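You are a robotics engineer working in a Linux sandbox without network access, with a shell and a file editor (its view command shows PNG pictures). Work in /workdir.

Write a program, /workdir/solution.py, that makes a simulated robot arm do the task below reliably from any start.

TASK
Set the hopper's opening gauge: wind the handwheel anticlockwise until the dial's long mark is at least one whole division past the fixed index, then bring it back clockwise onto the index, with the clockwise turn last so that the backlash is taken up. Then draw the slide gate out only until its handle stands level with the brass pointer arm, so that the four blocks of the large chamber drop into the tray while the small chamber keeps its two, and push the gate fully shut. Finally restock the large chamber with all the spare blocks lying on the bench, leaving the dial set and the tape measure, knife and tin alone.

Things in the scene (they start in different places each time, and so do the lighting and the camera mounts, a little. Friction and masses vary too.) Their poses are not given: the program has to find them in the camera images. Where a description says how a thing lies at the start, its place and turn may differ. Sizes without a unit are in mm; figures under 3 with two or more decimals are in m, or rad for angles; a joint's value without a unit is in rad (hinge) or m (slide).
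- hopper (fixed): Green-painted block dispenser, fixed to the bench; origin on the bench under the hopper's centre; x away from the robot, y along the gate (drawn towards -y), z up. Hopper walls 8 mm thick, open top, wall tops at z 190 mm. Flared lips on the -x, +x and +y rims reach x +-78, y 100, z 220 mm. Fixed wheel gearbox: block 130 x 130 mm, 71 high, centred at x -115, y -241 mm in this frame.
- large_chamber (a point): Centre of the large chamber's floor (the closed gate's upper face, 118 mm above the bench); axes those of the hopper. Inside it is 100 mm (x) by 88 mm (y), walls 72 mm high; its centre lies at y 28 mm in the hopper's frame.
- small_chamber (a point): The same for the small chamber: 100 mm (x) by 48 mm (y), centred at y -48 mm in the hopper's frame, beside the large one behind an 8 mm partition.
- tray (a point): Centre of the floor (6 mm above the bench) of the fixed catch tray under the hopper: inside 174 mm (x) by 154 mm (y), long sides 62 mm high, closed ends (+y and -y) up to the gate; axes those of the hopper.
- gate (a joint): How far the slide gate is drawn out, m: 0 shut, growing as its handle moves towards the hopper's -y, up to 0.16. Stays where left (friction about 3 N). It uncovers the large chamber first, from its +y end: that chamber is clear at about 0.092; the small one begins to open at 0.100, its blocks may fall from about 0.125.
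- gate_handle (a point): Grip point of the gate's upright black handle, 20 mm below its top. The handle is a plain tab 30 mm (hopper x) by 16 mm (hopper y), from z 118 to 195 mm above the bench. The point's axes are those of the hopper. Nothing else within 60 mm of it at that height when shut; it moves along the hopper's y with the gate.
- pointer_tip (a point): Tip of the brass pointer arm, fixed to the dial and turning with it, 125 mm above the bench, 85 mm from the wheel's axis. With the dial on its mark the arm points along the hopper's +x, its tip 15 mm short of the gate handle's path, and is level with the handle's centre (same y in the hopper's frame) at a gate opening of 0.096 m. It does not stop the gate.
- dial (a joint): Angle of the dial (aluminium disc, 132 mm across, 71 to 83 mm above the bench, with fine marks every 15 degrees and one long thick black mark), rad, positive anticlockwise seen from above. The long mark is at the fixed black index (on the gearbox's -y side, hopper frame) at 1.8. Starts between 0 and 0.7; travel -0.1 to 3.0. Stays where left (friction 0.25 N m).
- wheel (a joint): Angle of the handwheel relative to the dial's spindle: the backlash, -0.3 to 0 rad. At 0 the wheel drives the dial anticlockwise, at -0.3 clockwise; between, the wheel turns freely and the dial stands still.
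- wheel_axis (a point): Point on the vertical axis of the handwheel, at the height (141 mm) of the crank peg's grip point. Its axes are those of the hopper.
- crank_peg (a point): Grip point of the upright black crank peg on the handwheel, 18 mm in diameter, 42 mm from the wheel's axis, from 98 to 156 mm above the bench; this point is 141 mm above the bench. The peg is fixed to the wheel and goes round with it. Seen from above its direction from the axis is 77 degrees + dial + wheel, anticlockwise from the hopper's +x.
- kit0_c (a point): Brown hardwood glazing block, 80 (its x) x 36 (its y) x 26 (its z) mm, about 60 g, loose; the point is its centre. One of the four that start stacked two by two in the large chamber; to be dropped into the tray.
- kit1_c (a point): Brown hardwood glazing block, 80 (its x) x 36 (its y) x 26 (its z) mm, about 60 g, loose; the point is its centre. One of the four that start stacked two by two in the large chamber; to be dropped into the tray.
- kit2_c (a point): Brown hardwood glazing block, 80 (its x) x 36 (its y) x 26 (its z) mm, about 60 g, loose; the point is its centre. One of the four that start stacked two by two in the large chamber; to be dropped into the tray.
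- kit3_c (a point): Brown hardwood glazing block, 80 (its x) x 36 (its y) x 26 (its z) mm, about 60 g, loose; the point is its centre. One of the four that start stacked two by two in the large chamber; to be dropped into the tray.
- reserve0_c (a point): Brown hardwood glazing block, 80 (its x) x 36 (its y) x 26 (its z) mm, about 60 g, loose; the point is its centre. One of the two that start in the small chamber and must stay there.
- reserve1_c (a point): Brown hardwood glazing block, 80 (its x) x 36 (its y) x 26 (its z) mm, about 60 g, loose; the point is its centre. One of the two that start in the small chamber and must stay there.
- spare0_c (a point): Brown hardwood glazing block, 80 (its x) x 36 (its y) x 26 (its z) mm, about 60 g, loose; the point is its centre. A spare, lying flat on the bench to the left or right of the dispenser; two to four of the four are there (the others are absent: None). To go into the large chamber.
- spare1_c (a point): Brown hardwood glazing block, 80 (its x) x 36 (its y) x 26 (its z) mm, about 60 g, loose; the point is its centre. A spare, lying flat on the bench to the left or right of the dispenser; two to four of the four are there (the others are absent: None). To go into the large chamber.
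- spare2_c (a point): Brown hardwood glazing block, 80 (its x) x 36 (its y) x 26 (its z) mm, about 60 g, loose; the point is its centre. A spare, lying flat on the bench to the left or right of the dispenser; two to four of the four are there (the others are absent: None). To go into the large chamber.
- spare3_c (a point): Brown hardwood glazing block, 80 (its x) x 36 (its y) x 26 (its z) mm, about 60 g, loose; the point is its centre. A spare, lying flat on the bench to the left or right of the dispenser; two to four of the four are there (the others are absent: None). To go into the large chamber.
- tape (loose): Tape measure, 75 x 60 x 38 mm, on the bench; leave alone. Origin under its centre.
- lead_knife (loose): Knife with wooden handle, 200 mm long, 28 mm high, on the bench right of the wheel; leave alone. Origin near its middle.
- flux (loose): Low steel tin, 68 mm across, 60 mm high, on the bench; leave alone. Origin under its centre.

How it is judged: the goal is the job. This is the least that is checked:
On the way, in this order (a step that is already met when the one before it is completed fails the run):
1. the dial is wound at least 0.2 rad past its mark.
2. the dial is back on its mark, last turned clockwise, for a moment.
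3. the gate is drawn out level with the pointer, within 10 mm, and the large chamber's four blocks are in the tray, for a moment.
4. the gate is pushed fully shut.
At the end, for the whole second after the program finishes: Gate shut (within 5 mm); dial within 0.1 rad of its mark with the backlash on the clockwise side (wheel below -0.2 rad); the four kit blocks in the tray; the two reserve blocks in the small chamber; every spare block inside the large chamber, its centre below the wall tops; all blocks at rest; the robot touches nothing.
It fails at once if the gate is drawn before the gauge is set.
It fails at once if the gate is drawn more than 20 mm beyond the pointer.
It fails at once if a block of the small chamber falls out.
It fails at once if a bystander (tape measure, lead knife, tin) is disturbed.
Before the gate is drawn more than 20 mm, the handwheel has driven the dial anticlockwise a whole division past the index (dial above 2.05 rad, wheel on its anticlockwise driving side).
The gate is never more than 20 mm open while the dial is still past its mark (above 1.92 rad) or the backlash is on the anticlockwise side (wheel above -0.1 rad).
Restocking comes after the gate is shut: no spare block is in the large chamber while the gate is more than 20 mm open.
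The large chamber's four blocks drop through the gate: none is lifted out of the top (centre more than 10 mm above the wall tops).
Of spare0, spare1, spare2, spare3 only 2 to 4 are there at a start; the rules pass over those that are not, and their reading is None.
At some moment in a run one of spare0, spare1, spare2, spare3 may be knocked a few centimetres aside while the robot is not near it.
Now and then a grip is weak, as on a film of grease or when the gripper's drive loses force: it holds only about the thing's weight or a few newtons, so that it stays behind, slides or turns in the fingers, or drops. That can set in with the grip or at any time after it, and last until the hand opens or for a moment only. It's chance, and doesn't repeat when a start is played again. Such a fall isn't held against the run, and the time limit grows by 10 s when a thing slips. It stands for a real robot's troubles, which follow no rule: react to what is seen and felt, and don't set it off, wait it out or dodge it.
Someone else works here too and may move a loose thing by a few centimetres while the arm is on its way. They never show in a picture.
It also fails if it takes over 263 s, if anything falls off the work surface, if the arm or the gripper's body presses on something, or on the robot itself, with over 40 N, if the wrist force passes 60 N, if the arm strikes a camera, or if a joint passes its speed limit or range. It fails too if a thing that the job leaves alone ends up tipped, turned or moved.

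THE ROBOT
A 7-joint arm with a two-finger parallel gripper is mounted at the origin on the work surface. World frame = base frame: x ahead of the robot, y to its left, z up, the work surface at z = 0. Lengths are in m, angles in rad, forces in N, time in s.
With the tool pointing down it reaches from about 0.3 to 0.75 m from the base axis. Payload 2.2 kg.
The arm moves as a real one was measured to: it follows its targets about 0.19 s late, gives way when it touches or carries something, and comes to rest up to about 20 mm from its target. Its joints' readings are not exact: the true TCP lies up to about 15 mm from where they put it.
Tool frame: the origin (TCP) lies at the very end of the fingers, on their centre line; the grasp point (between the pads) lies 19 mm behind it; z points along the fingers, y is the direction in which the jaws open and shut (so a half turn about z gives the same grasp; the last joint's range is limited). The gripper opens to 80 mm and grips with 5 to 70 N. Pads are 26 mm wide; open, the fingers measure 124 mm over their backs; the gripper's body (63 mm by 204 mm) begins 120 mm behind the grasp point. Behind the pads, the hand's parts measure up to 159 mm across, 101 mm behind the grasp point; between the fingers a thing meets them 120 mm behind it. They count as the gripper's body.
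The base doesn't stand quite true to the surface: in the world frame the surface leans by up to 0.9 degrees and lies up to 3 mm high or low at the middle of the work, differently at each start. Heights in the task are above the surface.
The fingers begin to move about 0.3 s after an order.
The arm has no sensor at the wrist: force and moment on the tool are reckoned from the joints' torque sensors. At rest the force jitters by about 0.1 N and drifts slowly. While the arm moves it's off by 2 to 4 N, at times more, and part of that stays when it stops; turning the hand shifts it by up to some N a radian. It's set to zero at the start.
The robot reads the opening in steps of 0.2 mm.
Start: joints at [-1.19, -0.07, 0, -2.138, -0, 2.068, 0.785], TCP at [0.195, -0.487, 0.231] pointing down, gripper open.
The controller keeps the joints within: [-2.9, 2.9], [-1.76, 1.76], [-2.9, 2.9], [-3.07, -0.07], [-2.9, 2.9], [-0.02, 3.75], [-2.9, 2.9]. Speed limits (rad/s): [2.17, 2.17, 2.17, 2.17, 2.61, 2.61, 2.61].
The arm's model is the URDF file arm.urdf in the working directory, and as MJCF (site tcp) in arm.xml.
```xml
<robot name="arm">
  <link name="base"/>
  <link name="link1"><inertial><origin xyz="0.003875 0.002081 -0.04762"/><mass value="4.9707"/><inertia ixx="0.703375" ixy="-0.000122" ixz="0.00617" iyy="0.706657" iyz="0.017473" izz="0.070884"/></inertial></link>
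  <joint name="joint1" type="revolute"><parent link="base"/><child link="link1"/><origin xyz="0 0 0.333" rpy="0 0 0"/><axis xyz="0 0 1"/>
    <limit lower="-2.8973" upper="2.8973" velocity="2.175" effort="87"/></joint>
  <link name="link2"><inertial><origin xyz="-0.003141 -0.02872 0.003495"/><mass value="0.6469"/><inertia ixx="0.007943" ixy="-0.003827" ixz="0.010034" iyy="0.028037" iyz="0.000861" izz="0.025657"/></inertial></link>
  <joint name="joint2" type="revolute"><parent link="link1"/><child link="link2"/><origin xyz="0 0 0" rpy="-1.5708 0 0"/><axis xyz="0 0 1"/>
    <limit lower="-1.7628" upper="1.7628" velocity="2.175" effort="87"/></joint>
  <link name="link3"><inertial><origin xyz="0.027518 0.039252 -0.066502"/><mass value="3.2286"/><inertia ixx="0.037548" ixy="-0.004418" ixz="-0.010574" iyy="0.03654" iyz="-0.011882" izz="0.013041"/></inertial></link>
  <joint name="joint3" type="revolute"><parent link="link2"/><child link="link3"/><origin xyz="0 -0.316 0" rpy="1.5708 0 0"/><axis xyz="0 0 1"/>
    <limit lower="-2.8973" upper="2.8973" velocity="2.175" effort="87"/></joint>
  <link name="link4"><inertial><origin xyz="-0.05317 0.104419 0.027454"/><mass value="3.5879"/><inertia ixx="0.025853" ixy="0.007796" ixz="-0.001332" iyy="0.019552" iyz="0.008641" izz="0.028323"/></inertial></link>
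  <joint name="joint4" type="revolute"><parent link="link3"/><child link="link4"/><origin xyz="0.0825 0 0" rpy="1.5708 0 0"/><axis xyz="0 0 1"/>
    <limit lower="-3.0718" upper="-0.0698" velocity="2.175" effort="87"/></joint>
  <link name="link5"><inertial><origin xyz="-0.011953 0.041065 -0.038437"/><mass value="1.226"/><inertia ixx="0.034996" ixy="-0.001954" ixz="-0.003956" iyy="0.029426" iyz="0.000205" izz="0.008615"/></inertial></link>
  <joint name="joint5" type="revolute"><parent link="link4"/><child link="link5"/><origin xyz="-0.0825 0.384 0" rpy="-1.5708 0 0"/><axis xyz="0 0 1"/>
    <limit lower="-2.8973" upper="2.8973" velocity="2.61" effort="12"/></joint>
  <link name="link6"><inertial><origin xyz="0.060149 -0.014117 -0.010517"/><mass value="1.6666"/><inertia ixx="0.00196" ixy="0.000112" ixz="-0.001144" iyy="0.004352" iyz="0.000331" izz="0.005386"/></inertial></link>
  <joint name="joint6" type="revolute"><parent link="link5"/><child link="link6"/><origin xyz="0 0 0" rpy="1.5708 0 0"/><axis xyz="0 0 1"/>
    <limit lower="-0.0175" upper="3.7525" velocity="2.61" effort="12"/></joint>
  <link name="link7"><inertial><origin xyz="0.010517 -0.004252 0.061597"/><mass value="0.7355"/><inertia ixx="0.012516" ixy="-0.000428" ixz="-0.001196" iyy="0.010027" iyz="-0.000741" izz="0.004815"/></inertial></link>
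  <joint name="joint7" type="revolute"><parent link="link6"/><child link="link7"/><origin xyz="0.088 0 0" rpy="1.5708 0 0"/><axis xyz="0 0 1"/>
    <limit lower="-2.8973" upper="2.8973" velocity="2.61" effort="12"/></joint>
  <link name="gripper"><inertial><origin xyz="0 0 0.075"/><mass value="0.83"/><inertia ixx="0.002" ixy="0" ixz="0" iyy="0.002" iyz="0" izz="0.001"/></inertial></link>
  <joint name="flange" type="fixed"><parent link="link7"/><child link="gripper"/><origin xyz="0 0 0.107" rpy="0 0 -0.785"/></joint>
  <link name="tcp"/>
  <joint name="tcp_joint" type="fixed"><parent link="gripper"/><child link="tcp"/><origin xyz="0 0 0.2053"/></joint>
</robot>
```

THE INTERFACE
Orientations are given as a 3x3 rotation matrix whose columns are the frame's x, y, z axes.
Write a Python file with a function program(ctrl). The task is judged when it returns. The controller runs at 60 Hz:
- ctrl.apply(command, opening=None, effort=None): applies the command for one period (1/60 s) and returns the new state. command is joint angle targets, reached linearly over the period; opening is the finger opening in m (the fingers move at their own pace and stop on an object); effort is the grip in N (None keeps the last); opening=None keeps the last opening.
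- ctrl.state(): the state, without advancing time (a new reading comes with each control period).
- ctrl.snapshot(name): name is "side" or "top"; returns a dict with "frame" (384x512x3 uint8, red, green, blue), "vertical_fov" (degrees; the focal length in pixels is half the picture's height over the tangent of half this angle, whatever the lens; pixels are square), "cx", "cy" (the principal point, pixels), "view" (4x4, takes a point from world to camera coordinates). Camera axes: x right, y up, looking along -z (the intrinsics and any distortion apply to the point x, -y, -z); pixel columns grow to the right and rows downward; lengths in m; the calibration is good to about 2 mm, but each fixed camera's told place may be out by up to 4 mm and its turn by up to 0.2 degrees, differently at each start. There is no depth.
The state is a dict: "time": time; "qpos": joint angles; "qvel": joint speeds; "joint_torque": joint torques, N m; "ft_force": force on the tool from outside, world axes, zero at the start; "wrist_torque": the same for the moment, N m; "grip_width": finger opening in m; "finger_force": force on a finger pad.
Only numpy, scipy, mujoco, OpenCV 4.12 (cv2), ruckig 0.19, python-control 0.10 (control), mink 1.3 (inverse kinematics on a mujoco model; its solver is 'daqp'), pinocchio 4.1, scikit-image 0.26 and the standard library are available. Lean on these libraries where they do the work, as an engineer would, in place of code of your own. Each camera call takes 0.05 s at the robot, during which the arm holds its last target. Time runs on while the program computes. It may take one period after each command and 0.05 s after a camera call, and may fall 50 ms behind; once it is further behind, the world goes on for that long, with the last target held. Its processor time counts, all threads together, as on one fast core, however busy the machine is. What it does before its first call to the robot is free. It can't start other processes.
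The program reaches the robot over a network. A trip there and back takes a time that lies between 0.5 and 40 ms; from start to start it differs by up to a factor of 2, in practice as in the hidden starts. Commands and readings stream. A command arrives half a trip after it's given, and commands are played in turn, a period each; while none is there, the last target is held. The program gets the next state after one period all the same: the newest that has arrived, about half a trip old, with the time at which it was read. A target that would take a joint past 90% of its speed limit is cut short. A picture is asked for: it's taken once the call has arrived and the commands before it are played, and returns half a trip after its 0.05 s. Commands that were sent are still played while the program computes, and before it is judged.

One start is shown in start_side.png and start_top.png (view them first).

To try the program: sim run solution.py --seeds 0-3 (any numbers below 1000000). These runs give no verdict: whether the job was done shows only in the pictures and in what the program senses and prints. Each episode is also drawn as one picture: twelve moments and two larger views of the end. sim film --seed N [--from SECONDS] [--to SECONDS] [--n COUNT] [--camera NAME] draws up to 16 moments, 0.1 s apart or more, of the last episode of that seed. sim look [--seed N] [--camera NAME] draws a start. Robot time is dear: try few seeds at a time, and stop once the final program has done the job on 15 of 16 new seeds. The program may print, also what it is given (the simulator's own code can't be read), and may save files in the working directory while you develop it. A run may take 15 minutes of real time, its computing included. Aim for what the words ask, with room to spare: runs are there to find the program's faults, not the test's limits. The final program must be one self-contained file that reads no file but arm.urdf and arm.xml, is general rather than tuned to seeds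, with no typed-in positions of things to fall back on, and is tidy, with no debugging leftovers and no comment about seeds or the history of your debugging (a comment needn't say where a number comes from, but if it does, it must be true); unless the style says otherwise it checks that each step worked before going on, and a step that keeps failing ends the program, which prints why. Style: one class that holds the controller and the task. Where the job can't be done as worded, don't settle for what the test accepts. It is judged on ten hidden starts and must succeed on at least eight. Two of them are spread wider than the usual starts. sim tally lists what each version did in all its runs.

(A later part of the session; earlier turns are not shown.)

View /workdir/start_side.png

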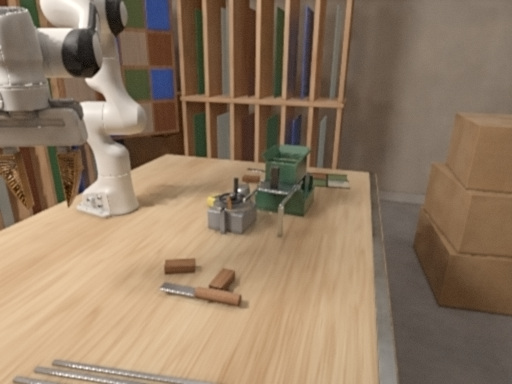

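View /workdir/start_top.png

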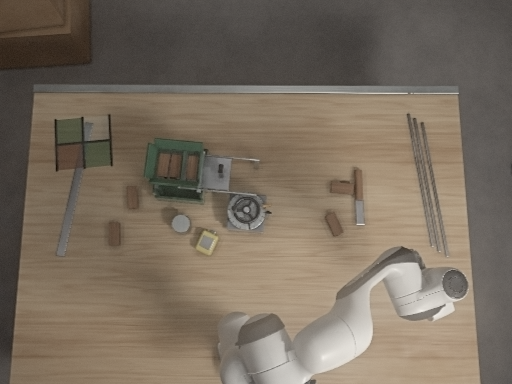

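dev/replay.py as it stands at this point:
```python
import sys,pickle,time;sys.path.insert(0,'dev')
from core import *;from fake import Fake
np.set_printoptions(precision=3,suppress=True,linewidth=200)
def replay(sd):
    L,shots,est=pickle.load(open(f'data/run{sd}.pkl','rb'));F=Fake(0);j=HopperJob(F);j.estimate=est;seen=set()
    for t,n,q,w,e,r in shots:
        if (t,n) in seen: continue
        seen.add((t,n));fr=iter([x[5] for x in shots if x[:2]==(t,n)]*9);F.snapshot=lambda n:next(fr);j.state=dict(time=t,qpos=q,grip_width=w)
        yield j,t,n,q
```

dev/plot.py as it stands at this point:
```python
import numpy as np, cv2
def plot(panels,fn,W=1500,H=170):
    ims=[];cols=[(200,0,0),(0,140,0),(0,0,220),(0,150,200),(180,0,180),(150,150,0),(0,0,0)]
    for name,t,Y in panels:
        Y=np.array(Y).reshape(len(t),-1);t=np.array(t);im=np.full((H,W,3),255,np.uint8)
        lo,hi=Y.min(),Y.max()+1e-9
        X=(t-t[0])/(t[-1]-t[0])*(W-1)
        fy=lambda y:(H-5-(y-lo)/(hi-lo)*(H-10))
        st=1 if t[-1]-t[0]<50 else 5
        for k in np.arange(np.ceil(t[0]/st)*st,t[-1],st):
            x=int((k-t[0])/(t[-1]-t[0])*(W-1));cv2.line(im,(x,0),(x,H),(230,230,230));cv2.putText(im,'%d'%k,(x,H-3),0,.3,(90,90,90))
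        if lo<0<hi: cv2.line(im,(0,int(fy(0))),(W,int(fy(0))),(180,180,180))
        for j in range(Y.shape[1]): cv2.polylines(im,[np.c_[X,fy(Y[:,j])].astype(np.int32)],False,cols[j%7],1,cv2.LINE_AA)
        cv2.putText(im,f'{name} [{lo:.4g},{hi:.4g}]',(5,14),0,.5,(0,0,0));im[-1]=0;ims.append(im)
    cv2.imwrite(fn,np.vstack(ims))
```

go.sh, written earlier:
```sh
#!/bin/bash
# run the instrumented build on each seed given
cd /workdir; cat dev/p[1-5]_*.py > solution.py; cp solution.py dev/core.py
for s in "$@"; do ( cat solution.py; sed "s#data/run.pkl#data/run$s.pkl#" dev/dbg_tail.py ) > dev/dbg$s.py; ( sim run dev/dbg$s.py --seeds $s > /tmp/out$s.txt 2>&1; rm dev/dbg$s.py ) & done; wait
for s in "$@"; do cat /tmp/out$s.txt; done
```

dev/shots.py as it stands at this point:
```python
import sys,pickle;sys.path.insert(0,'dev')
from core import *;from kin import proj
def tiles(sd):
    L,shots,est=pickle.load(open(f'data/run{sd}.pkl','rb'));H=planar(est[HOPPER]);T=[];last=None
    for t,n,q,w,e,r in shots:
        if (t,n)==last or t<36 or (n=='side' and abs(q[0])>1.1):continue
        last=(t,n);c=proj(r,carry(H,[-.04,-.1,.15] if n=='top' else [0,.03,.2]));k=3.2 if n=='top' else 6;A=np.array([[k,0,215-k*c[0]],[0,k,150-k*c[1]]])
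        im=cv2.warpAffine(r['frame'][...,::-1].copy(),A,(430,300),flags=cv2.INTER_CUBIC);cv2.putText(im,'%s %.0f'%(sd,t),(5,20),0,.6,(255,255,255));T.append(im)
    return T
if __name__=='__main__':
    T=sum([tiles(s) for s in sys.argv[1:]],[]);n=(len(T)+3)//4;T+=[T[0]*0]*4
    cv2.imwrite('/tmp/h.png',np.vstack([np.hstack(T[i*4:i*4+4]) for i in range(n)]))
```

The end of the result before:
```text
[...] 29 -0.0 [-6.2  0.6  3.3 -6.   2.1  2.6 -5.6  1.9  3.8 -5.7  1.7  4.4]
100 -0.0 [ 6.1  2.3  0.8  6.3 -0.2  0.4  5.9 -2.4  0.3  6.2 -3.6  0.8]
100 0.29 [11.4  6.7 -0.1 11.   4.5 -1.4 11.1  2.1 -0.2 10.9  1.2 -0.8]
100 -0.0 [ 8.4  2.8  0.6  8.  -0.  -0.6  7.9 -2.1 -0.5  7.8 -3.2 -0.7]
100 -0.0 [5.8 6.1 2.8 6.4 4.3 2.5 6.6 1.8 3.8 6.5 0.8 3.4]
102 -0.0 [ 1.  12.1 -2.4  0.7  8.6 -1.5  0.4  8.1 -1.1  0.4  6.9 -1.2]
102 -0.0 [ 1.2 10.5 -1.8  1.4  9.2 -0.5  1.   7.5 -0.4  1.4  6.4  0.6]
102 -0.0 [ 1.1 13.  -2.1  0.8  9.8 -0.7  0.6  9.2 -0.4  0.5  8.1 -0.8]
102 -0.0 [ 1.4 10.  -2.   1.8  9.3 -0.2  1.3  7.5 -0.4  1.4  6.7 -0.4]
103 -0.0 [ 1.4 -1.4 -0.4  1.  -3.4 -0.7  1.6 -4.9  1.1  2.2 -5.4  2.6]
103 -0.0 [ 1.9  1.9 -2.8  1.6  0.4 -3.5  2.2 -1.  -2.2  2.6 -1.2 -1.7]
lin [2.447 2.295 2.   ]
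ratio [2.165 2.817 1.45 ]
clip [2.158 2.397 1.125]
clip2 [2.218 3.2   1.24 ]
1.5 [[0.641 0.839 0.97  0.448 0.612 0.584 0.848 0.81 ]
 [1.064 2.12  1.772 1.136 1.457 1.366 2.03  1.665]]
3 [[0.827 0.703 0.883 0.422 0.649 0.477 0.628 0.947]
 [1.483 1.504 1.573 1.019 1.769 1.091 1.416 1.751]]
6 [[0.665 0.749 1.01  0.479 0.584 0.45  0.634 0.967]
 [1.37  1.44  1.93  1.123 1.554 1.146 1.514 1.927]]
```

```bash
cd /workdir; cat > /tmp/a.py <<'E'
import sys,re;sys.path.insert(0,'dev')
from replay import *
T=[]
for sd in (100,29,1,102):
  row=[];prev=None
  for j,t,n,q in replay(sd):
    if n=='top' and abs(q[0])>1.29 and t>70:
      raw=j.ctrl.snapshot(n)['frame'];s=j.shoot(n);j.survey(s);k=4-len(j.blocks())
      if k==prev or k==0: continue
      prev=k;z=.118+.026*((k+1)//2);y=.028+.0225*(1 if k%2 else -1)
      c=j.project(s,carry(j.hopper(),[0,.01,.17]));A=np.array([[7,0,210-7*c[0]],[0,7,190-7*c[1]]]);im=cv2.warpAffine((raw[...,::-1]*1.5).clip(0,255).astype('uint8'),A,(420,380),flags=cv2.INTER_CUBIC)
      for P,col in((box((0,y,z),(.08,.036,0)),(0,255,0)),(box((0,.028,.19),(.1,.088,0)),(0,0,255))):
        u=j.project(s,carry(j.hopper(),P))@A[:,:2].T+A[:,2];cv2.polylines(im,[cv2.convexHull(u.round().astype('int32'))],True,col,1)
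      row.append(im)
  T.append(np.hstack(row))
cv2.imwrite('/tmp/h.png',np.vstack(T))
E
python /tmp/a.py
```

View /tmp/h.png

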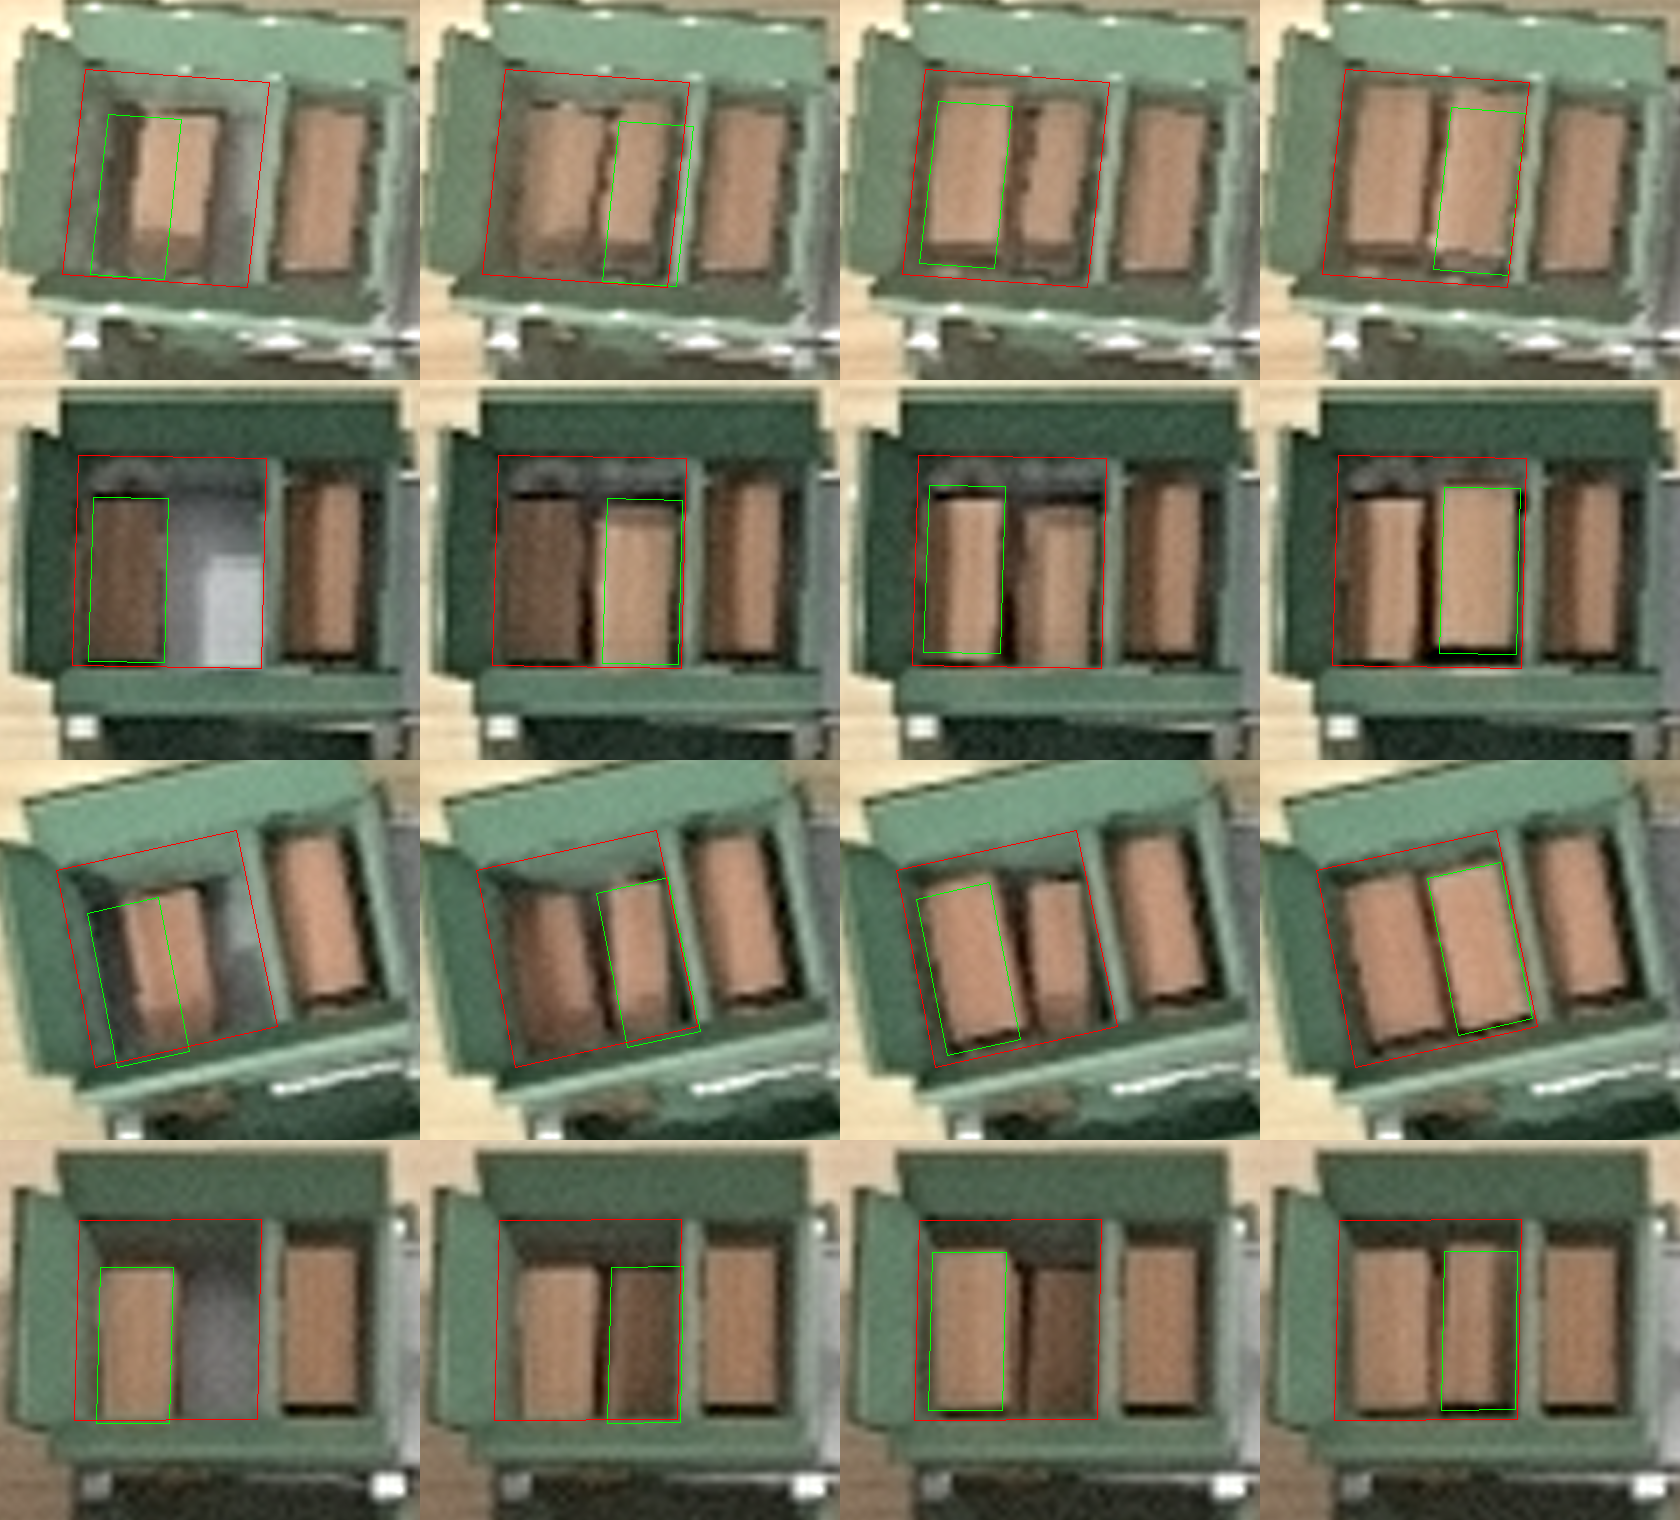

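```bash
cd /workdir; cat > dev/rel.py <<'E'
import sys,re;sys.path.insert(0,'dev')
from replay import *;from plot import plot
P=[]
for sd in sys.argv[1:]:
    L,shots,est=pickle.load(open(f'data/run{sd}.pkl','rb'));j=HopperJob(Fake(0));j.estimate=est;Hi=np.linalg.inv(j.hopper())
    for k in np.flatnonzero((L[:-1,15]>25)&(L[1:,15]<=25)&(L[:-1,0]>76)):
        p=(Hi@j.tool(L[k,1:8]))[:3,3]
        if p[2]<.15: continue
        S=L[k-90:k+50];X=np.array([(Hi@j.tool(q))[:3,3] for q in S[:,1:8]])*1000
        print(sd,'t %.1f'%L[k,0],'at release',X[90].round(1),'after .25s',(X[105]-X[90]).round(1),'lag',(S[90,8:11]*1000).round(1),'dF',(S[90,11:14]-S[0,11:14]).round(1),'w',(S[90:111:3,14]*1000).round(1),'ff',S[90:111:3,15].round(0))
E
python dev/rel.py 100 1 29 102 103
```

```text
100 t 89.1 at release [  0.3  51.  188.7] after .25s [ 1.  -2.2  0.7] lag [-0.3 -0.5  0.3] dF [-0.7  1.6  0.1] w [33.8 35.5 39.3 41.7 42.4 42.8 43. ] ff [35.  4.  3.  0.  0.  1.  1.]
100 t 107.6 at release [ 13.    6.5 193.9] after .25s [-0.1 -0.2  0. ] lag [-1.7 -0.8 -1.1] dF [ 0.2  0.  -0.3] w [33.8 35.5 39.3 41.7 42.6 42.8 43. ] ff [35.  4.  0.  0.  0.  0.  0.]
100 t 126.9 at release [  8.7  50.9 188.9] after .25s [ 0.8 -2.1  0.5] lag [-0.3 -0.5  0.2] dF [-1.1 -0.9 -2.1] w [33.8 35.5 39.3 41.7 42.4 42.8 43. ] ff [35.  4.  1.  0.  1.  1.  1.]
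100 t 148.7 at release [  7.    6.2 190.3] after .25s [-0.1  0.2  0.6] lag [-1.3 -0.5 -0.7] dF [ 1.5 -1.9 -1.5] w [34.2 36.8 40.6 42.1 42.6 42.8 43. ] ff [25.  0.  0.  0.  0.  0.  0.]
1 t 108.1 at release [ -0.2  50.6 189.2] after .25s [ 1.  -1.9  0.5] lag [ 0.2 -0.1 -0.3] dF [ 0.3 -1.3 -0.4] w [33.3 35.7 39.5 41.7 42.6 42.8 43. ] ff [35.  3.  1.  1.  0.  0.  0.]
1 t 137.1 at release [  1.    6.3 189.1] after .25s [-0.   0.9  0.9] lag [-0.8 -1.  -0.1] dF [-0.7  0.8 -2.3] w [33.3 35.7 39.5 41.7 42.6 42.8 43. ] ff [35.  4.  0.  0.  0.  0.  0.]
1 t 154.9 at release [ -0.2  50.7 189.2] after .25s [ 0.7 -2.   0.1] lag [ 0.2 -0.2 -0.3] dF [-0.3  0.1  0.5] w [33.3 35.7 39.5 41.7 42.6 42.8 43. ] ff [35.  4.  1.  1.  0.  0.  0.]
1 t 171.8 at release [-14.8   5.7 193.1] after .25s [0.1 0.4 0.8] lag [-1.2 -0.3 -0.3] dF [-0.8  2.  -0.2] w [32.4 34.8 38.7 41.5 42.4 42.8 43. ] ff [35.  7.  0.  0.  0.  0.  0.]
29 t 99.8 at release [  0.1  50.7 189.1] after .25s [ 0.7 -1.9  0.2] lag [-0.1 -0.2 -0.2] dF [0.1 0.8 1. ] w [33.3 35.7 39.5 41.7 42.6 42.8 43. ] ff [35.  4.  1.  1.  0.  0.  1.]
29 t 118.6 at release [  0.5   6.1 189.2] after .25s [ 0.2 -0.   0.6] lag [-0.5 -0.6 -0.2] dF [-1.6  0.5 -1.2] w [33.3 35.7 39.5 41.7 42.6 42.8 43. ] ff [35.  4.  0.  0.  0.  0.  0.]
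29 t 135.8 at release [  0.1  50.7 189.2] after .25s [ 0.8 -2.3  0.2] lag [-0.1 -0.3 -0.2] dF [-0.1 -1.1 -0.1] w [33.3 35.7 39.5 41.7 42.6 42.8 43. ] ff [35.  4.  1.  1.  0.  0.  0.]
29 t 152.5 at release [  0.8   4.3 189.3] after .25s [0.1 1.2 0.8] lag [-0.8  1.3 -0.3] dF [-0.3  2.1 -1.5] w [33.3 35.5 39.5 41.7 42.6 42.8 43. ] ff [35.  4.  0.  0.  0.  0.  0.]
102 t 91.8 at release [  1.2  51.  189.4] after .25s [ 1.  -1.5  0.7] lag [-0.1 -0.5  0.2] dF [-0.6 -2.8 -2.2] w [33.8 36.1 39.8 41.9 42.6 42.8 43. ] ff [35.  0.  0.  1.  0.  0.  0.]
102 t 109.8 at release [  1.7   6.  189. ] after .25s [0.2 1.8 0.9] lag [-0.5 -0.5  0.4] dF [ 1.2  1.  -0.8] w [33.8 36.3 40.  41.9 42.6 42.8 43. ] ff [35.  1.  3.  0.  0.  1.  1.]
102 t 139.3 at release [  1.3  50.5 189.3] after .25s [ 0.6 -0.4  0.5] lag [-0.2  0.   0.2] dF [ 2.   0.7 -0.7] w [33.3 35.5 39.5 41.7 42.6 42.8 43. ] ff [35.  4.  0.  0.  0.  0.  0.]
102 t 158.7 at release [  1.9   6.  189.2] after .25s [-0.2  2.1  0.1] lag [-0.6 -0.5  0.3] dF [ 0.9  2.3 -0. ] w [33.5 35.9 39.6 41.9 42.6 42.8 43. ] ff [34.  6.  1.  1.  0.  0.  1.]
103 t 85.0 at release [  -0.4 -143.8  162.6] after .25s [-0.1 -0.4  0. ] lag [ 0.   0.7 -0. ] dF [ 0.9  5.5 -0.4] w [14.2 16.6 20.6 25.1 29.9 35.  39.8] ff [35.  0.  0.  0.  0.  0.  0.]
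103 t 116.0 at release [  0.5  50.7 189.3] after .25s [0. 0. 0.] lag [-0.5 -0.3 -0.4] dF [ 0.6  0.2 -0.3] w [33.3 35.7 39.5 41.7 42.6 42.8 43. ] ff [35.  4.  0.  0.  1.  1.  1.]
103 t 134.0 at release [  0.5   6.  189.5] after .25s [-0.  -0.2 -0. ] lag [-0.4 -0.6 -0.5] dF [ 1.8 -1.6  0.6] w [33.3 35.7 39.5 41.7 42.6 42.8 43. ] ff [35.  4.  0.  0.  0.  0.  0.]
```

```bash
cd /workdir && wc -l dev/p*.py && cat dev/p1_head.py dev/p2_motion.py
```

```bash
cd /workdir && cat dev/p3_calib.py dev/p4_see.py
```

```bash
cd /workdir && cat dev/p5_task.py; cat dev/dbg_tail.py dev/go.sh
```

```text
  236 dev/p1_head.py
  264 dev/p2_motion.py
  123 dev/p3_calib.py
  184 dev/p4_see.py
  476 dev/p5_task.py
    5 dev/pl.py
   15 dev/plans.py
   15 dev/plot.py
 1318 total
"""Set the hopper's gauge, dispense its large chamber and restock it with the spare blocks.

Places are in the bench frame: the world frame, corrected so that the bench is z = 0.
A planar pose is (x, y, yaw). Lengths are in m, angles in rad, forces in N.
"""
from collections import deque
from types import SimpleNamespace

import cv2
import mink
import mujoco
import numpy as np
import ruckig
from scipy.interpolate import CubicSpline
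from scipy.optimize import least_squares, nnls
from scipy.spatial.transform import Rotation, Slerp
from scipy.special import ndtr

DT = 1 / 60
UP = np.array([0.0, 0.0, 1.0])
ROUND = np.linspace(0, 2 * np.pi, 12, endpoint=False)

# The arm's response, fitted to recorded motion: springs and dampers in joint and in tool
# space, dry friction, a standing torque and a delay.
JOINT_SPRING = np.diag([73.6, 46.8, 48.5, 17.9, 59.3, 42.4, 11.4])
JOINT_DAMPER = np.diag([8.43, 8.46, 6.83, 4.28, 4.98, 3.26, 1.13])
TOOL_SPRING = np.repeat([234.0, 7.07], 3)
TOOL_DAMPER = np.repeat([16.8, 0.95], 3)
FRICTION = np.array([1.08, 1.0, 0.81, 0.71, 1.32, 1.27, 0.36])
STANDING_TORQUE = np.array([0.0, -1.1, 0.2, 0.4, 0.3, -0.1, 0.0])
DELAY_TICKS = 6
JOINT_SPEED, JOINT_ACCELERATION = 1.2, 2.4
WRIST_MIDDLE, WRIST_RANGE = 0.785, 2.65  # of the hand's yaw, relative to the arm's azimuth

# A finger is a wedge: distances behind its tip, and its thickness there.
FINGER_DEPTH = np.array([0.0, 0.02, 0.04, 0.06, 0.08, 0.10, 0.12])
FINGER_THICKNESS = np.array([0.001, 0.011, 0.020, 0.027, 0.0325, 0.036, 0.0395])
PAD_WIDTH = 0.026

# The dispenser, in the hopper's frame.
WALL_TOP, LIP_TOP, GATE_TOP = 0.190, 0.220, 0.118
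LARGE_Y, SMALL_Y, CHAMBER_WIDTH = 0.028, -0.048, 0.088
WHEEL_AXIS = np.array([-0.115, -0.241, 0.0])
DIAL_TOP, DIAL_MARK, DIVISION, BACKLASH = 0.083, 1.8, np.radians(15), 0.3
PEG_ARM, PEG_RADIUS, PEG_TOP, PEG_PHASE = 0.042, 0.009, 0.156, np.radians(77)
POINTER_ARM, GATE_DRAW = 0.085, 0.096
HANDLE_Y, HANDLE_TOP, HANDLE_SIZE = WHEEL_AXIS[1] + GATE_DRAW, 0.195, (0.030, 0.016)
DISPENSER_BODIES = (  # boxes that enclose it: (middle of the underside, size)
    ((0.0, 0.0, 0.0), (0.186, 0.170, 0.062)),  # tray
    ((0.0, 0.0, 0.062), (0.186, 0.170, 0.060)),  # tray ends
    ((0.0, 0.0, GATE_TOP), (0.116, 0.160, WALL_TOP - GATE_TOP)),  # walls
    ((0.0, 0.010, WALL_TOP), (0.156, 0.180, LIP_TOP - WALL_TOP)),  # lips
    ((0.0, -0.128, 0.110), (0.128, 0.096, 0.012)),  # gate
    ((0.0, HANDLE_Y, GATE_TOP), (*HANDLE_SIZE, HANDLE_TOP - GATE_TOP)),  # handle
    ((0.062, -0.225, 0.110), (0.010, 0.100, 0.014)),  # rails
    ((-0.062, -0.225, 0.110), (0.010, 0.100, 0.014)),
    ((0.062, -0.257, 0.0), (0.016, 0.020, 0.120)),  # rail post
    (WHEEL_AXIS, (0.132, 0.132, 0.105)),  # gearbox, dial and wheel
    (WHEEL_AXIS + (0.0, -0.076, 0.0), (0.024, 0.024, 0.090)),  # index
    (WHEEL_AXIS + (-0.040, 0.012, 0.098), (0.024, 0.024, 0.058)))  # crank peg, once set

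BLOCK = np.array([0.080, 0.036, 0.026])
BLOCK_POSTURES = (BLOCK, BLOCK[[0, 2, 1]], BLOCK[[1, 2, 0]])  # flat, on edge, on end

# The bystanders' parts: (colour, middle of the underside, size).
BYSTANDERS = {
    "knife": (("brown", (-0.043, 0.0, 0.0), (0.112, 0.027, 0.028)),
              ("grey", (0.057, 0.0, 0.006), (0.088, 0.030, 0.014))),
    "tin": (("grey", (0.0, 0.0, 0.0), (0.064, 0.064, 0.060)),),
    "tape": (("yellow", (-0.029, 0.0, 0.0), (0.017, 0.060, 0.038)),
             ("grey", (0.0, 0.0, 0.036), (0.038, 0.038, 0.002)),
             ("yellow", (0.029, 0.0, 0.0), (0.017, 0.060, 0.038)))}

# What is estimated at each start, and how far it is expected to be out.
JOINTS, BENCH, HOPPER = slice(0, 7), slice(7, 10), slice(10, 13)
CAMERA = {"top": slice(13, 19), "side": slice(19, 25)}
SPREAD = np.r_[[0.012] * 7, 0.008, 0.008, 0.002, [1.0] * 3, ([0.002] * 3 + [0.0025] * 3) * 2]

COLOUR_BLUR = 1.5  # pixels

# Arm postures in which the top camera sees the fingers, well above everything on the bench.
SHOW_POSTURES = np.array([
    [-0.52, 0.08, 0.0, -2.09, -1.00, 1.53, 0.19], [-0.64, 0.31, 0.0, -2.09, -0.13, 3.45, 1.11],
    [-0.52, 0.34, 0.0, -1.62, 0.81, 1.98, 1.80], [-0.02, 0.28, 0.0, -1.54, -0.69, 1.83, -0.13],
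    [0.60, 0.11, 0.0, -2.21, 0.70, 3.31, 0.08], [1.30, -0.04, 0.0, -1.99, -0.59, 1.89, -0.20]])
PARK_POSTURE = np.array([1.42, -0.2, 0.0, -2.17, 0.0, 1.97, 0.785])  # on the left, out of the picture
LEFT, RIGHT = 1, -1
REACH = 0.80
TRAVEL_HEIGHT = 0.265
GRIP = 35.0
DIAL_TOLERANCE = 0.035
HANDLE_OPENING = 0.044  # for the crank peg and the gate's handle
ROOM = 0.0045  # least planned distance between the hand and anything it must not touch


def rigid(rotvec, shift):
    pose = np.eye(4)
    pose[:3, :3], pose[:3, 3] = Rotation.from_rotvec(rotvec).as_matrix(), shift
    return pose


def planar(pose, z=0.0):
    return rigid(UP * pose[2], [pose[0], pose[1], z])


def carry(pose, points):
    """Points given in the frame `pose` (4x4), in that frame's parent."""
    return np.asarray(points) @ pose[:3, :3].T + pose[:3, 3]


def hand(position, yaw, pitch=0.0):
    """A tool pose pointing down, leaning by `pitch` about the jaw axis."""
    pose = np.eye(4)
    pose[:3, :3] = Rotation.from_euler("ZYX", [yaw, pitch, np.pi]).as_matrix()
    pose[:3, 3] = position
    return pose


def shifted(pose, shift):
    return rigid(np.zeros(3), shift) @ pose


def at_height(pose, z):
    return shifted(pose, UP * (z - pose[2, 3]))


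def wrap(angle, period=2 * np.pi):
    return (angle + period / 2) % period - period / 2


def easy_yaw(position, yaw):
    """Of the two yaws that give the same grasp, the one nearer the middle of the wrist's range."""
    middle = np.arctan2(position[1], position[0]) + WRIST_MIDDLE
    return middle + wrap(yaw - middle, np.pi)


def grid(*axes):
    return np.stack(np.meshgrid(*axes, indexing="ij"), -1).reshape(-1, len(axes))


def circle(radius, z, angles):
    return np.stack([radius * np.cos(angles), radius * np.sin(angles), z + 0 * angles], -1)


def box(base, size):
    """Corners of an upright box; `base` is the middle of its underside. The top's come last."""
    return base + grid([0.0, 1.0], [-0.5, 0.5], [-0.5, 0.5])[:, [1, 2, 0]] * size


def sample(image, pixels):
    """Bilinear values of an image at an array of pixel positions."""
    pixels = np.asarray(pixels, np.float32)
    rows = pixels.reshape(-1, pixels.shape[-2], 2)
    values = cv2.remap(image, rows, None, cv2.INTER_LINEAR, borderMode=cv2.BORDER_REPLICATE)
    return values.reshape(pixels.shape[:-1] + image.shape[2:])


def hull_edges(pixels):
    """Starts, ends and outward normals of the edges of the pixels' convex hull."""
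    starts = pixels[cv2.convexHull(pixels.astype(np.float32), returnPoints=False)[:, 0]]
    ends = np.roll(starts, -1, axis=0)
    normals = (ends - starts)[:, ::-1] * [1, -1]
    return starts, ends, normals / np.linalg.norm(normals, axis=1, keepdims=True)


def outline(pixels):
    """Points about a pixel apart round the pixels' convex hull, and the outward normals there."""
    points, normals = [], []
    for start, end, normal in zip(*hull_edges(pixels)):
        count = max(1, round(np.linalg.norm(end - start)))
        points.append(start + np.outer((np.arange(count) + 0.5) / count, end - start))
        normals.append(np.tile(normal, (count, 1)))
    return np.vstack(points), np.vstack(normals)


def outside(pixels, corners):
    """How far pixels lie outside the convex hull of `corners` (negative inside)."""
    starts, _, normals = hull_edges(corners)
    return (pixels @ normals.T - (starts * normals).sum(1)).max(-1)


def contrast(image, points, normals):
    """Mean amount by which an image is higher inside an outline than outside it."""
    return (sample(image, points - 0.9 * normals) - sample(image, points + 0.9 * normals)).mean(-1)


def slide(image, points, normals, reach):
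    """The shift, up to `reach` pixels, that gives an outline most contrast, and that contrast."""
    best = np.zeros(2)
    for span, step in ((reach, 0.5), (0.5, 0.1)):
        steps = np.arange(-span, span + 1e-6, step)
        shifts = best + grid(steps, steps)
        scores = contrast(image, points + shifts[:, None], normals)
        best = shifts[scores.argmax()]
    return best, scores.max()


def coverage(pixels, corners):
    """How much of each pixel a convex shape covers in the blurred colour picture."""
    starts, _, normals = hull_edges(corners)
    return ndtr(((starts * normals).sum(1) - pixels @ normals.T) / COLOUR_BLUR).min(-1)


def finger(opening, side):
    """Corners of one finger, in the tool frame."""
    return np.array([(x, side * (opening / 2 + y), -depth)
                     for depth, thickness in zip(FINGER_DEPTH, FINGER_THICKNESS)
                     for y in (0.0, thickness) for x in (-PAD_WIDTH / 2, PAD_WIDTH / 2)])


def footprint(block):
    return carry(planar(block.pose), grid(np.linspace(-0.5, 0.5, 9), [-0.5, 0.0, 0.5], [0.0]) * block.size)


def hand_points(opening):
    """Points on the outside of the fingers, the gripper's body and the wrist, in the tool frame."""
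    depths = np.r_[np.arange(0.0, 0.04, 0.004), np.arange(0.04, 0.121, 0.02)]
    backs = opening / 2 + np.interp(depths, FINGER_DEPTH, FINGER_THICKNESS)
    fingers = [(x, side * y, -depth) for depth, y in zip(depths, backs) for side in (-1, 1)
               for x in (-PAD_WIDTH / 2, 0.0, PAD_WIDTH / 2)]
    body = grid([-0.032, 0.032], np.linspace(-0.104, 0.104, 9), [-0.139, -0.175, -0.205])
    wrist = [circle(radius, -depth, ROUND) for radius, depth in ((0.06, 0.21), (0.09, 0.23), (0.14, 0.33))]
    return np.vstack([fingers, body, *wrist])


def clearance(points, obstacles):
    """Least distance from points (..., n, 3) to obstacles, each a column that stands on the bench."""
    least = np.full(points.shape[:-2], np.inf)
    for (x, y, yaw), (length, width), top, rounding in obstacles:
        dx, dy = points[..., 0] - x, points[..., 1] - y
        along = np.abs(dx * np.cos(yaw) + dy * np.sin(yaw)) - length / 2 + rounding
        across = np.abs(dy * np.cos(yaw) - dx * np.sin(yaw)) - width / 2 + rounding
        beside = (np.hypot(np.maximum(along, 0), np.maximum(across, 0))
                  + np.minimum(np.maximum(along, across), 0) - rounding)
        least = np.minimum(least, np.maximum(beside, points[..., 2] - top).min(-1))
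    return least


class HopperJob:
    """The arm's controller, its picture of the scene, and the task."""

    def __init__(self, ctrl):
        self.ctrl = ctrl
        self.model = mujoco.MjModel.from_xml_path("arm.xml")
        self.data = mujoco.MjData(self.model)
        self.solver = mink.Configuration(self.model)
        self.reach_task = mink.FrameTask("tcp", "site", position_cost=1.0, orientation_cost=0.3)
        self.elbow_task = mink.PostureTask(self.model, cost=[0, 0, 0.01, 0, 0, 0, 0])
        self.elbow_task.set_target(np.zeros(7))
        self.limits = [mink.ConfigurationLimit(self.model, min_distance_from_limits=0.04)]

        self.estimate = np.zeros(len(SPREAD))
        self.observations = []
        self.things = []
        self.top = self.side = None
        self.spares = 0

        self.state = ctrl.state()
        self.reference = deque([self.state["qpos"].copy()] * (DELAY_TICKS + 1), maxlen=DELAY_TICKS + 1)
        self.integral = np.zeros(7)
        self.sliding = np.zeros(7)
        self.force = np.zeros(3)
        self.lag = np.zeros(3)
        self.give_way = None
        self.opening = 0.08

    def say(self, text):
        print(f"[{self.state['time']:5.1f} s] {text}")

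    # ------------------------------------------------------------------ kinematics

    def bench_to_base(self, estimate):
        lean_x, lean_y, rise = estimate[BENCH]
        return rigid([lean_x, lean_y, 0.0], [0.0, 0.0, rise + 0.5 * lean_y])

    def tool(self, joints=None, estimate=None):
        """The true tool pose for joint readings (by default the present ones)."""
        joints = self.state["qpos"] if joints is None else joints
        estimate = self.estimate if estimate is None else estimate
        self.data.qpos[:] = joints + estimate[JOINTS]
        mujoco.mj_kinematics(self.model, self.data)
        pose = np.eye(4)
        pose[:3, :3], pose[:3, 3] = self.data.site_xmat[0].reshape(3, 3), self.data.site_xpos[0]
        return np.linalg.solve(self.bench_to_base(estimate), pose)

    def aim(self):
        """The tool pose that the arm is being steered to."""
        return self.tool(self.reference[-1])

    def joints_for(self, pose, near):
        """Joint readings near `near` that put the tool at `pose`; None if it is out of reach."""
        self.reach_task.set_target(mink.SE3.from_matrix(self.bench_to_base(self.estimate) @ pose))
        self.solver.update(near + self.estimate[JOINTS])
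        for _ in range(40):
            step = mink.solve_ik(self.solver, [self.reach_task, self.elbow_task], 1.0, "daqp",
                                 damping=1e-4, limits=self.limits)
            size = np.abs(step).max()
            self.solver.integrate_inplace(step, min(1.0, 0.3 / max(size, 1e-9)))
            if size < 2e-4:
                break
        error = self.reach_task.compute_error(self.solver)
        if np.linalg.norm(error[:3]) > 0.001 or np.linalg.norm(error[3:]) > 0.01:
            return None
        return self.solver.q - self.estimate[JOINTS]

    def solve(self, pose):
        """Joint readings for a pose anywhere on the bench, elbow up; None if it is out of reach."""
        azimuth = np.arctan2(pose[1, 3], pose[0, 3])
        yaw = np.arctan2(pose[1, 1], pose[0, 1]) + np.pi / 2
        wrist = np.clip(wrap(azimuth + WRIST_MIDDLE - yaw), -WRIST_RANGE, WRIST_RANGE)
        return self.joints_for(pose, np.array([azimuth, 0.2, 0.0, -2.1, 0.0, 2.3, wrist]))

    # ------------------------------------------------------------------ motion

    def tick(self, joints):
        """Steer towards `joints` for one period: model feed-forward plus feedback on the readings."""
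        reference = self.reference
        reference.append(joints)
        velocity = (reference[-1] - reference[-2]) / DT
        acceleration = (reference[-1] - 2 * reference[-2] + reference[-3]) / DT ** 2
        self.data.qpos[:] = joints
        mujoco.mj_forward(self.model, self.data)
        jacobian, inertial = np.zeros((6, 7)), np.zeros(7)
        mujoco.mj_jacSite(self.model, self.data, jacobian[:3], jacobian[3:], 0)
        mujoco.mj_mulM(self.model, self.data, inertial, acceleration)
        compliance = np.linalg.inv(JOINT_SPRING + jacobian.T * TOOL_SPRING @ jacobian)
        damping = JOINT_DAMPER + jacobian.T * TOOL_DAMPER @ jacobian

        error = reference[0] - self.state["qpos"]
        self.lag = jacobian[:3] @ error
        if self.give_way is not None:
            # No feedback along the directions in which a mechanism or a wall guides the hand.
            guided = np.atleast_2d(self.give_way(self.data.site_xpos[0])) @ jacobian[:3]
            yielding = compliance @ guided.T
            error = error - yielding @ np.linalg.solve(guided @ yielding, guided @ error)
        self.integral = np.clip(self.integral + 3.0 * error * DT, -0.08, 0.08)
        self.sliding = np.clip(self.sliding + (velocity + 4.0 * error) * DT / 0.0006, -1, 1)
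        torque = damping @ velocity + inertial + 0.75 * FRICTION * self.sliding + STANDING_TORQUE
        speed_error = (reference[1] - reference[0]) / DT - self.state["qvel"]
        command = joints + compliance @ torque + 0.7 * error + self.integral + 0.04 * speed_error
        command = np.clip(command, self.model.jnt_range[:, 0] + 0.02, self.model.jnt_range[:, 1] - 0.02)

        self.state = self.ctrl.apply(command, self.opening, GRIP)
        self.force += 0.35 * (self.state["ft_force"] - self.force)

    def hold(self, seconds):
        for _ in range(round(seconds / DT)):
            self.tick(self.reference[-1])

    def settle(self, tolerance=0.0008, patience=1.0):
        self.hold(0.15)
        for _ in range(round(patience / DT)):
            if np.linalg.norm(self.lag) < tolerance and np.abs(self.state["qvel"]).max() < 0.015:
                break
            self.hold(DT)

    def relax(self, integral):
        """Stop pressing: aim at where the arm is, with the feedback's `integral` from before."""
        self.reference.extend([self.state["qpos"].copy()] * len(self.reference))
        self.integral, self.sliding = integral.copy(), np.zeros(7)

    def track(self, knots, speed, stop=None):
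        """Follow a joint-space path at up to `speed` (m/s). False if `stop()` ended it early."""
        knots = np.array([self.reference[-1], *knots])
        path = CubicSpline(np.linspace(0, 1, len(knots)), knots)
        dense = np.linspace(0, 1, 12)
        places = np.array([self.tool(joints)[:3, 3] for joints in path(dense)])
        length = np.linalg.norm(np.diff(places, axis=0), axis=1).sum() + 1e-4
        swing = np.abs(path(dense, 1)).max() + 1e-4
        acceleration = min(JOINT_ACCELERATION / swing, (0.1 + 2.2 * speed) / length)
        limits, timing = ruckig.InputParameter(1), ruckig.Trajectory(1)
        limits.target_position = [1.0]
        limits.max_velocity = [min(JOINT_SPEED / swing, speed / length)]
        limits.max_acceleration, limits.max_jerk = [acceleration], [5 * acceleration]
        ruckig.Ruckig(1).calculate(limits, timing)

        integral = self.integral.copy()
        for time in np.arange(DT, timing.duration + (DELAY_TICKS + 1) * DT, DT):
            self.tick(path(timing.at_time(min(time, timing.duration))[0][0]))
            if np.linalg.norm(self.lag) > 0.03:
                self.relax(integral)
                raise RuntimeError("the arm is held back by something")
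            if stop is not None and stop():
                self.relax(integral)
                return False
        return True

    def follow(self, poses, speed, stop=None):
        """Move the tool through a run of closely and evenly spaced poses."""
        knots = [self.reference[-1]]
        for pose in poses:
            knots.append(self.joints_for(pose, knots[-1]))
            if knots[-1] is None:
                raise RuntimeError(f"{pose[:3, 3].round(3)} is out of reach")
        return self.track(knots[1:], speed, stop)

    def line(self, goal, speed, stop=None):
        """Move the tool in a straight line."""
        start = self.aim()
        turn = Slerp([0, 1], Rotation.from_matrix([start[:3, :3], goal[:3, :3]]))
        shift = goal[:3, 3] - start[:3, 3]
        shares = np.linspace(0, 1, 3 + int(np.linalg.norm(shift) / 0.05))[1:]
        poses = [rigid(turn(share).as_rotvec(), start[:3, 3] + share * shift) for share in shares]
        return self.follow(poses, speed, stop)

    def feel(self, goal, speed, lag=0.003, force=9.0):
        """Move in a straight line, but stop on meeting something. True if the goal was reached."""
        direction = goal[:3, 3] - self.aim()[:3, 3]
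        direction /= np.linalg.norm(direction)
        unloaded = self.force.copy()
        return self.line(goal, speed, lambda: self.lag @ direction > lag
                         or (unloaded - self.force) @ direction > force)

    def within_reach(self, pose):
        """Whether the arm gets to a pose without stretching out straight or twisting its elbow."""
        joints = self.solve(pose)
        return joints is not None and joints[3] < -0.55 and abs(joints[2]) < 0.3

    def above(self, pose, height=TRAVEL_HEIGHT):
        """A pose straight above `pose`, leaning outwards if the arm cannot reach it otherwise."""
        pose = at_height(pose, height)
        sideways = np.cross(pose[:3, 3], UP) / np.linalg.norm(pose[:2, 3])
        for lean in (0.0, 0.1, 0.2, 0.3, 0.45):
            leaning = pose.copy()
            leaning[:3, :3] = Rotation.from_rotvec(lean * sideways).as_matrix() @ pose[:3, :3]
            if self.within_reach(leaning):
                break
        return leaning

    def rise(self, height=TRAVEL_HEIGHT):
        if self.aim()[2, 3] < height - 0.005:
            self.line(self.above(self.aim(), height), 0.35)

    def travel(self, pose):
        joints = self.solve(pose)
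        if joints is None:
            raise RuntimeError(f"{pose[:3, 3].round(3)} is out of reach")
        self.swing(joints)

    def swing(self, joints, speed=0.7):
        """Move through joint space, never dipping below the straight path's height."""
        start = self.reference[-1]
        heights = self.tool(start)[2, 3], self.tool(joints)[2, 3]
        knots = []
        for share in np.linspace(0, 1, 7)[1:]:
            knot = start + share * (joints - start)
            pose = self.tool(knot)
            dip = np.interp(share, [0, 1], heights) - pose[2, 3]
            raised = self.joints_for(shifted(pose, UP * dip), knot) if dip > 0.001 else None
            knots.append(knot if raised is None else raised)
        self.track(knots, speed)

    def fingers(self, opening):
        """Open or close the fingers and wait until they stand still."""
        self.opening = opening
        self.hold(0.4)
        widths = deque([np.inf], maxlen=8)
        for _ in range(90):
            self.hold(DT)
            widths.append(self.state["grip_width"])
            if np.ptp(widths) < 0.0005:
                break

    def gripping(self, width):
        """Whether something `width` wide is between the fingers, whose soft pads give a little."""
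        return -0.007 < self.state["grip_width"] - width < 0.003

    # ------------------------------------------------------------------ cameras

    def shoot(self, name, count=2):
        """A picture (the mean of `count`), with colour maps that are zero on the bare bench."""
        pictures = [self.ctrl.snapshot(name) for _ in range(count)]
        told = pictures[0]
        rgb = np.mean([picture["frame"] for picture in pictures], axis=0, dtype=np.float32)
        shot = SimpleNamespace(name=name, view=told["view"], centre=np.array([told["cx"], told["cy"]]),
                               focal=len(rgb) / 2 / np.tan(np.radians(told["vertical_fov"]) / 2),
                               joints=self.state["qpos"].copy(), width=self.state["grip_width"])
        bench = self.project(shot, grid(np.linspace(0.3, 0.8, 30), np.linspace(-0.5, 0.5, 50), [0.0]))
        # The cameras blur colour more than brightness: blur brightness to match before taking ratios.
        luma = cv2.cvtColor(rgb, cv2.COLOR_RGB2GRAY)
        soft = rgb + (cv2.GaussianBlur(luma, (0, 0), COLOUR_BLUR) - luma)[..., None]
        red, green, blue = cv2.split(soft / np.median(sample(soft, bench), axis=0))
        shot.light = luma / np.median(sample(luma, bench))
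        shot.red, shot.blue = red - green, blue - green
        brightness = (red + green + blue) / 3 + 0.03
        shot.redness, shot.blueness = shot.red / brightness, shot.blue / brightness
        return shot

    def view(self, shot, estimate):
        error = estimate[CAMERA[shot.name]]
        return rigid(error[:3], error[3:]) @ shot.view @ self.bench_to_base(estimate)

    def project(self, shot, points, estimate=None):
        seen = carry(self.view(shot, self.estimate if estimate is None else estimate), points)
        return shot.centre + shot.focal * seen[..., :2] / seen[..., 2:] * [-1, 1]

    def unproject(self, shot, pixel, height):
        camera = np.linalg.inv(self.view(shot, self.estimate))
        ray = camera[:3, :3] @ np.r_[(pixel - shot.centre) / shot.focal * [1, -1], -1]
        return camera[:3, 3] + ray * (height - camera[2, 3]) / ray[2]
```

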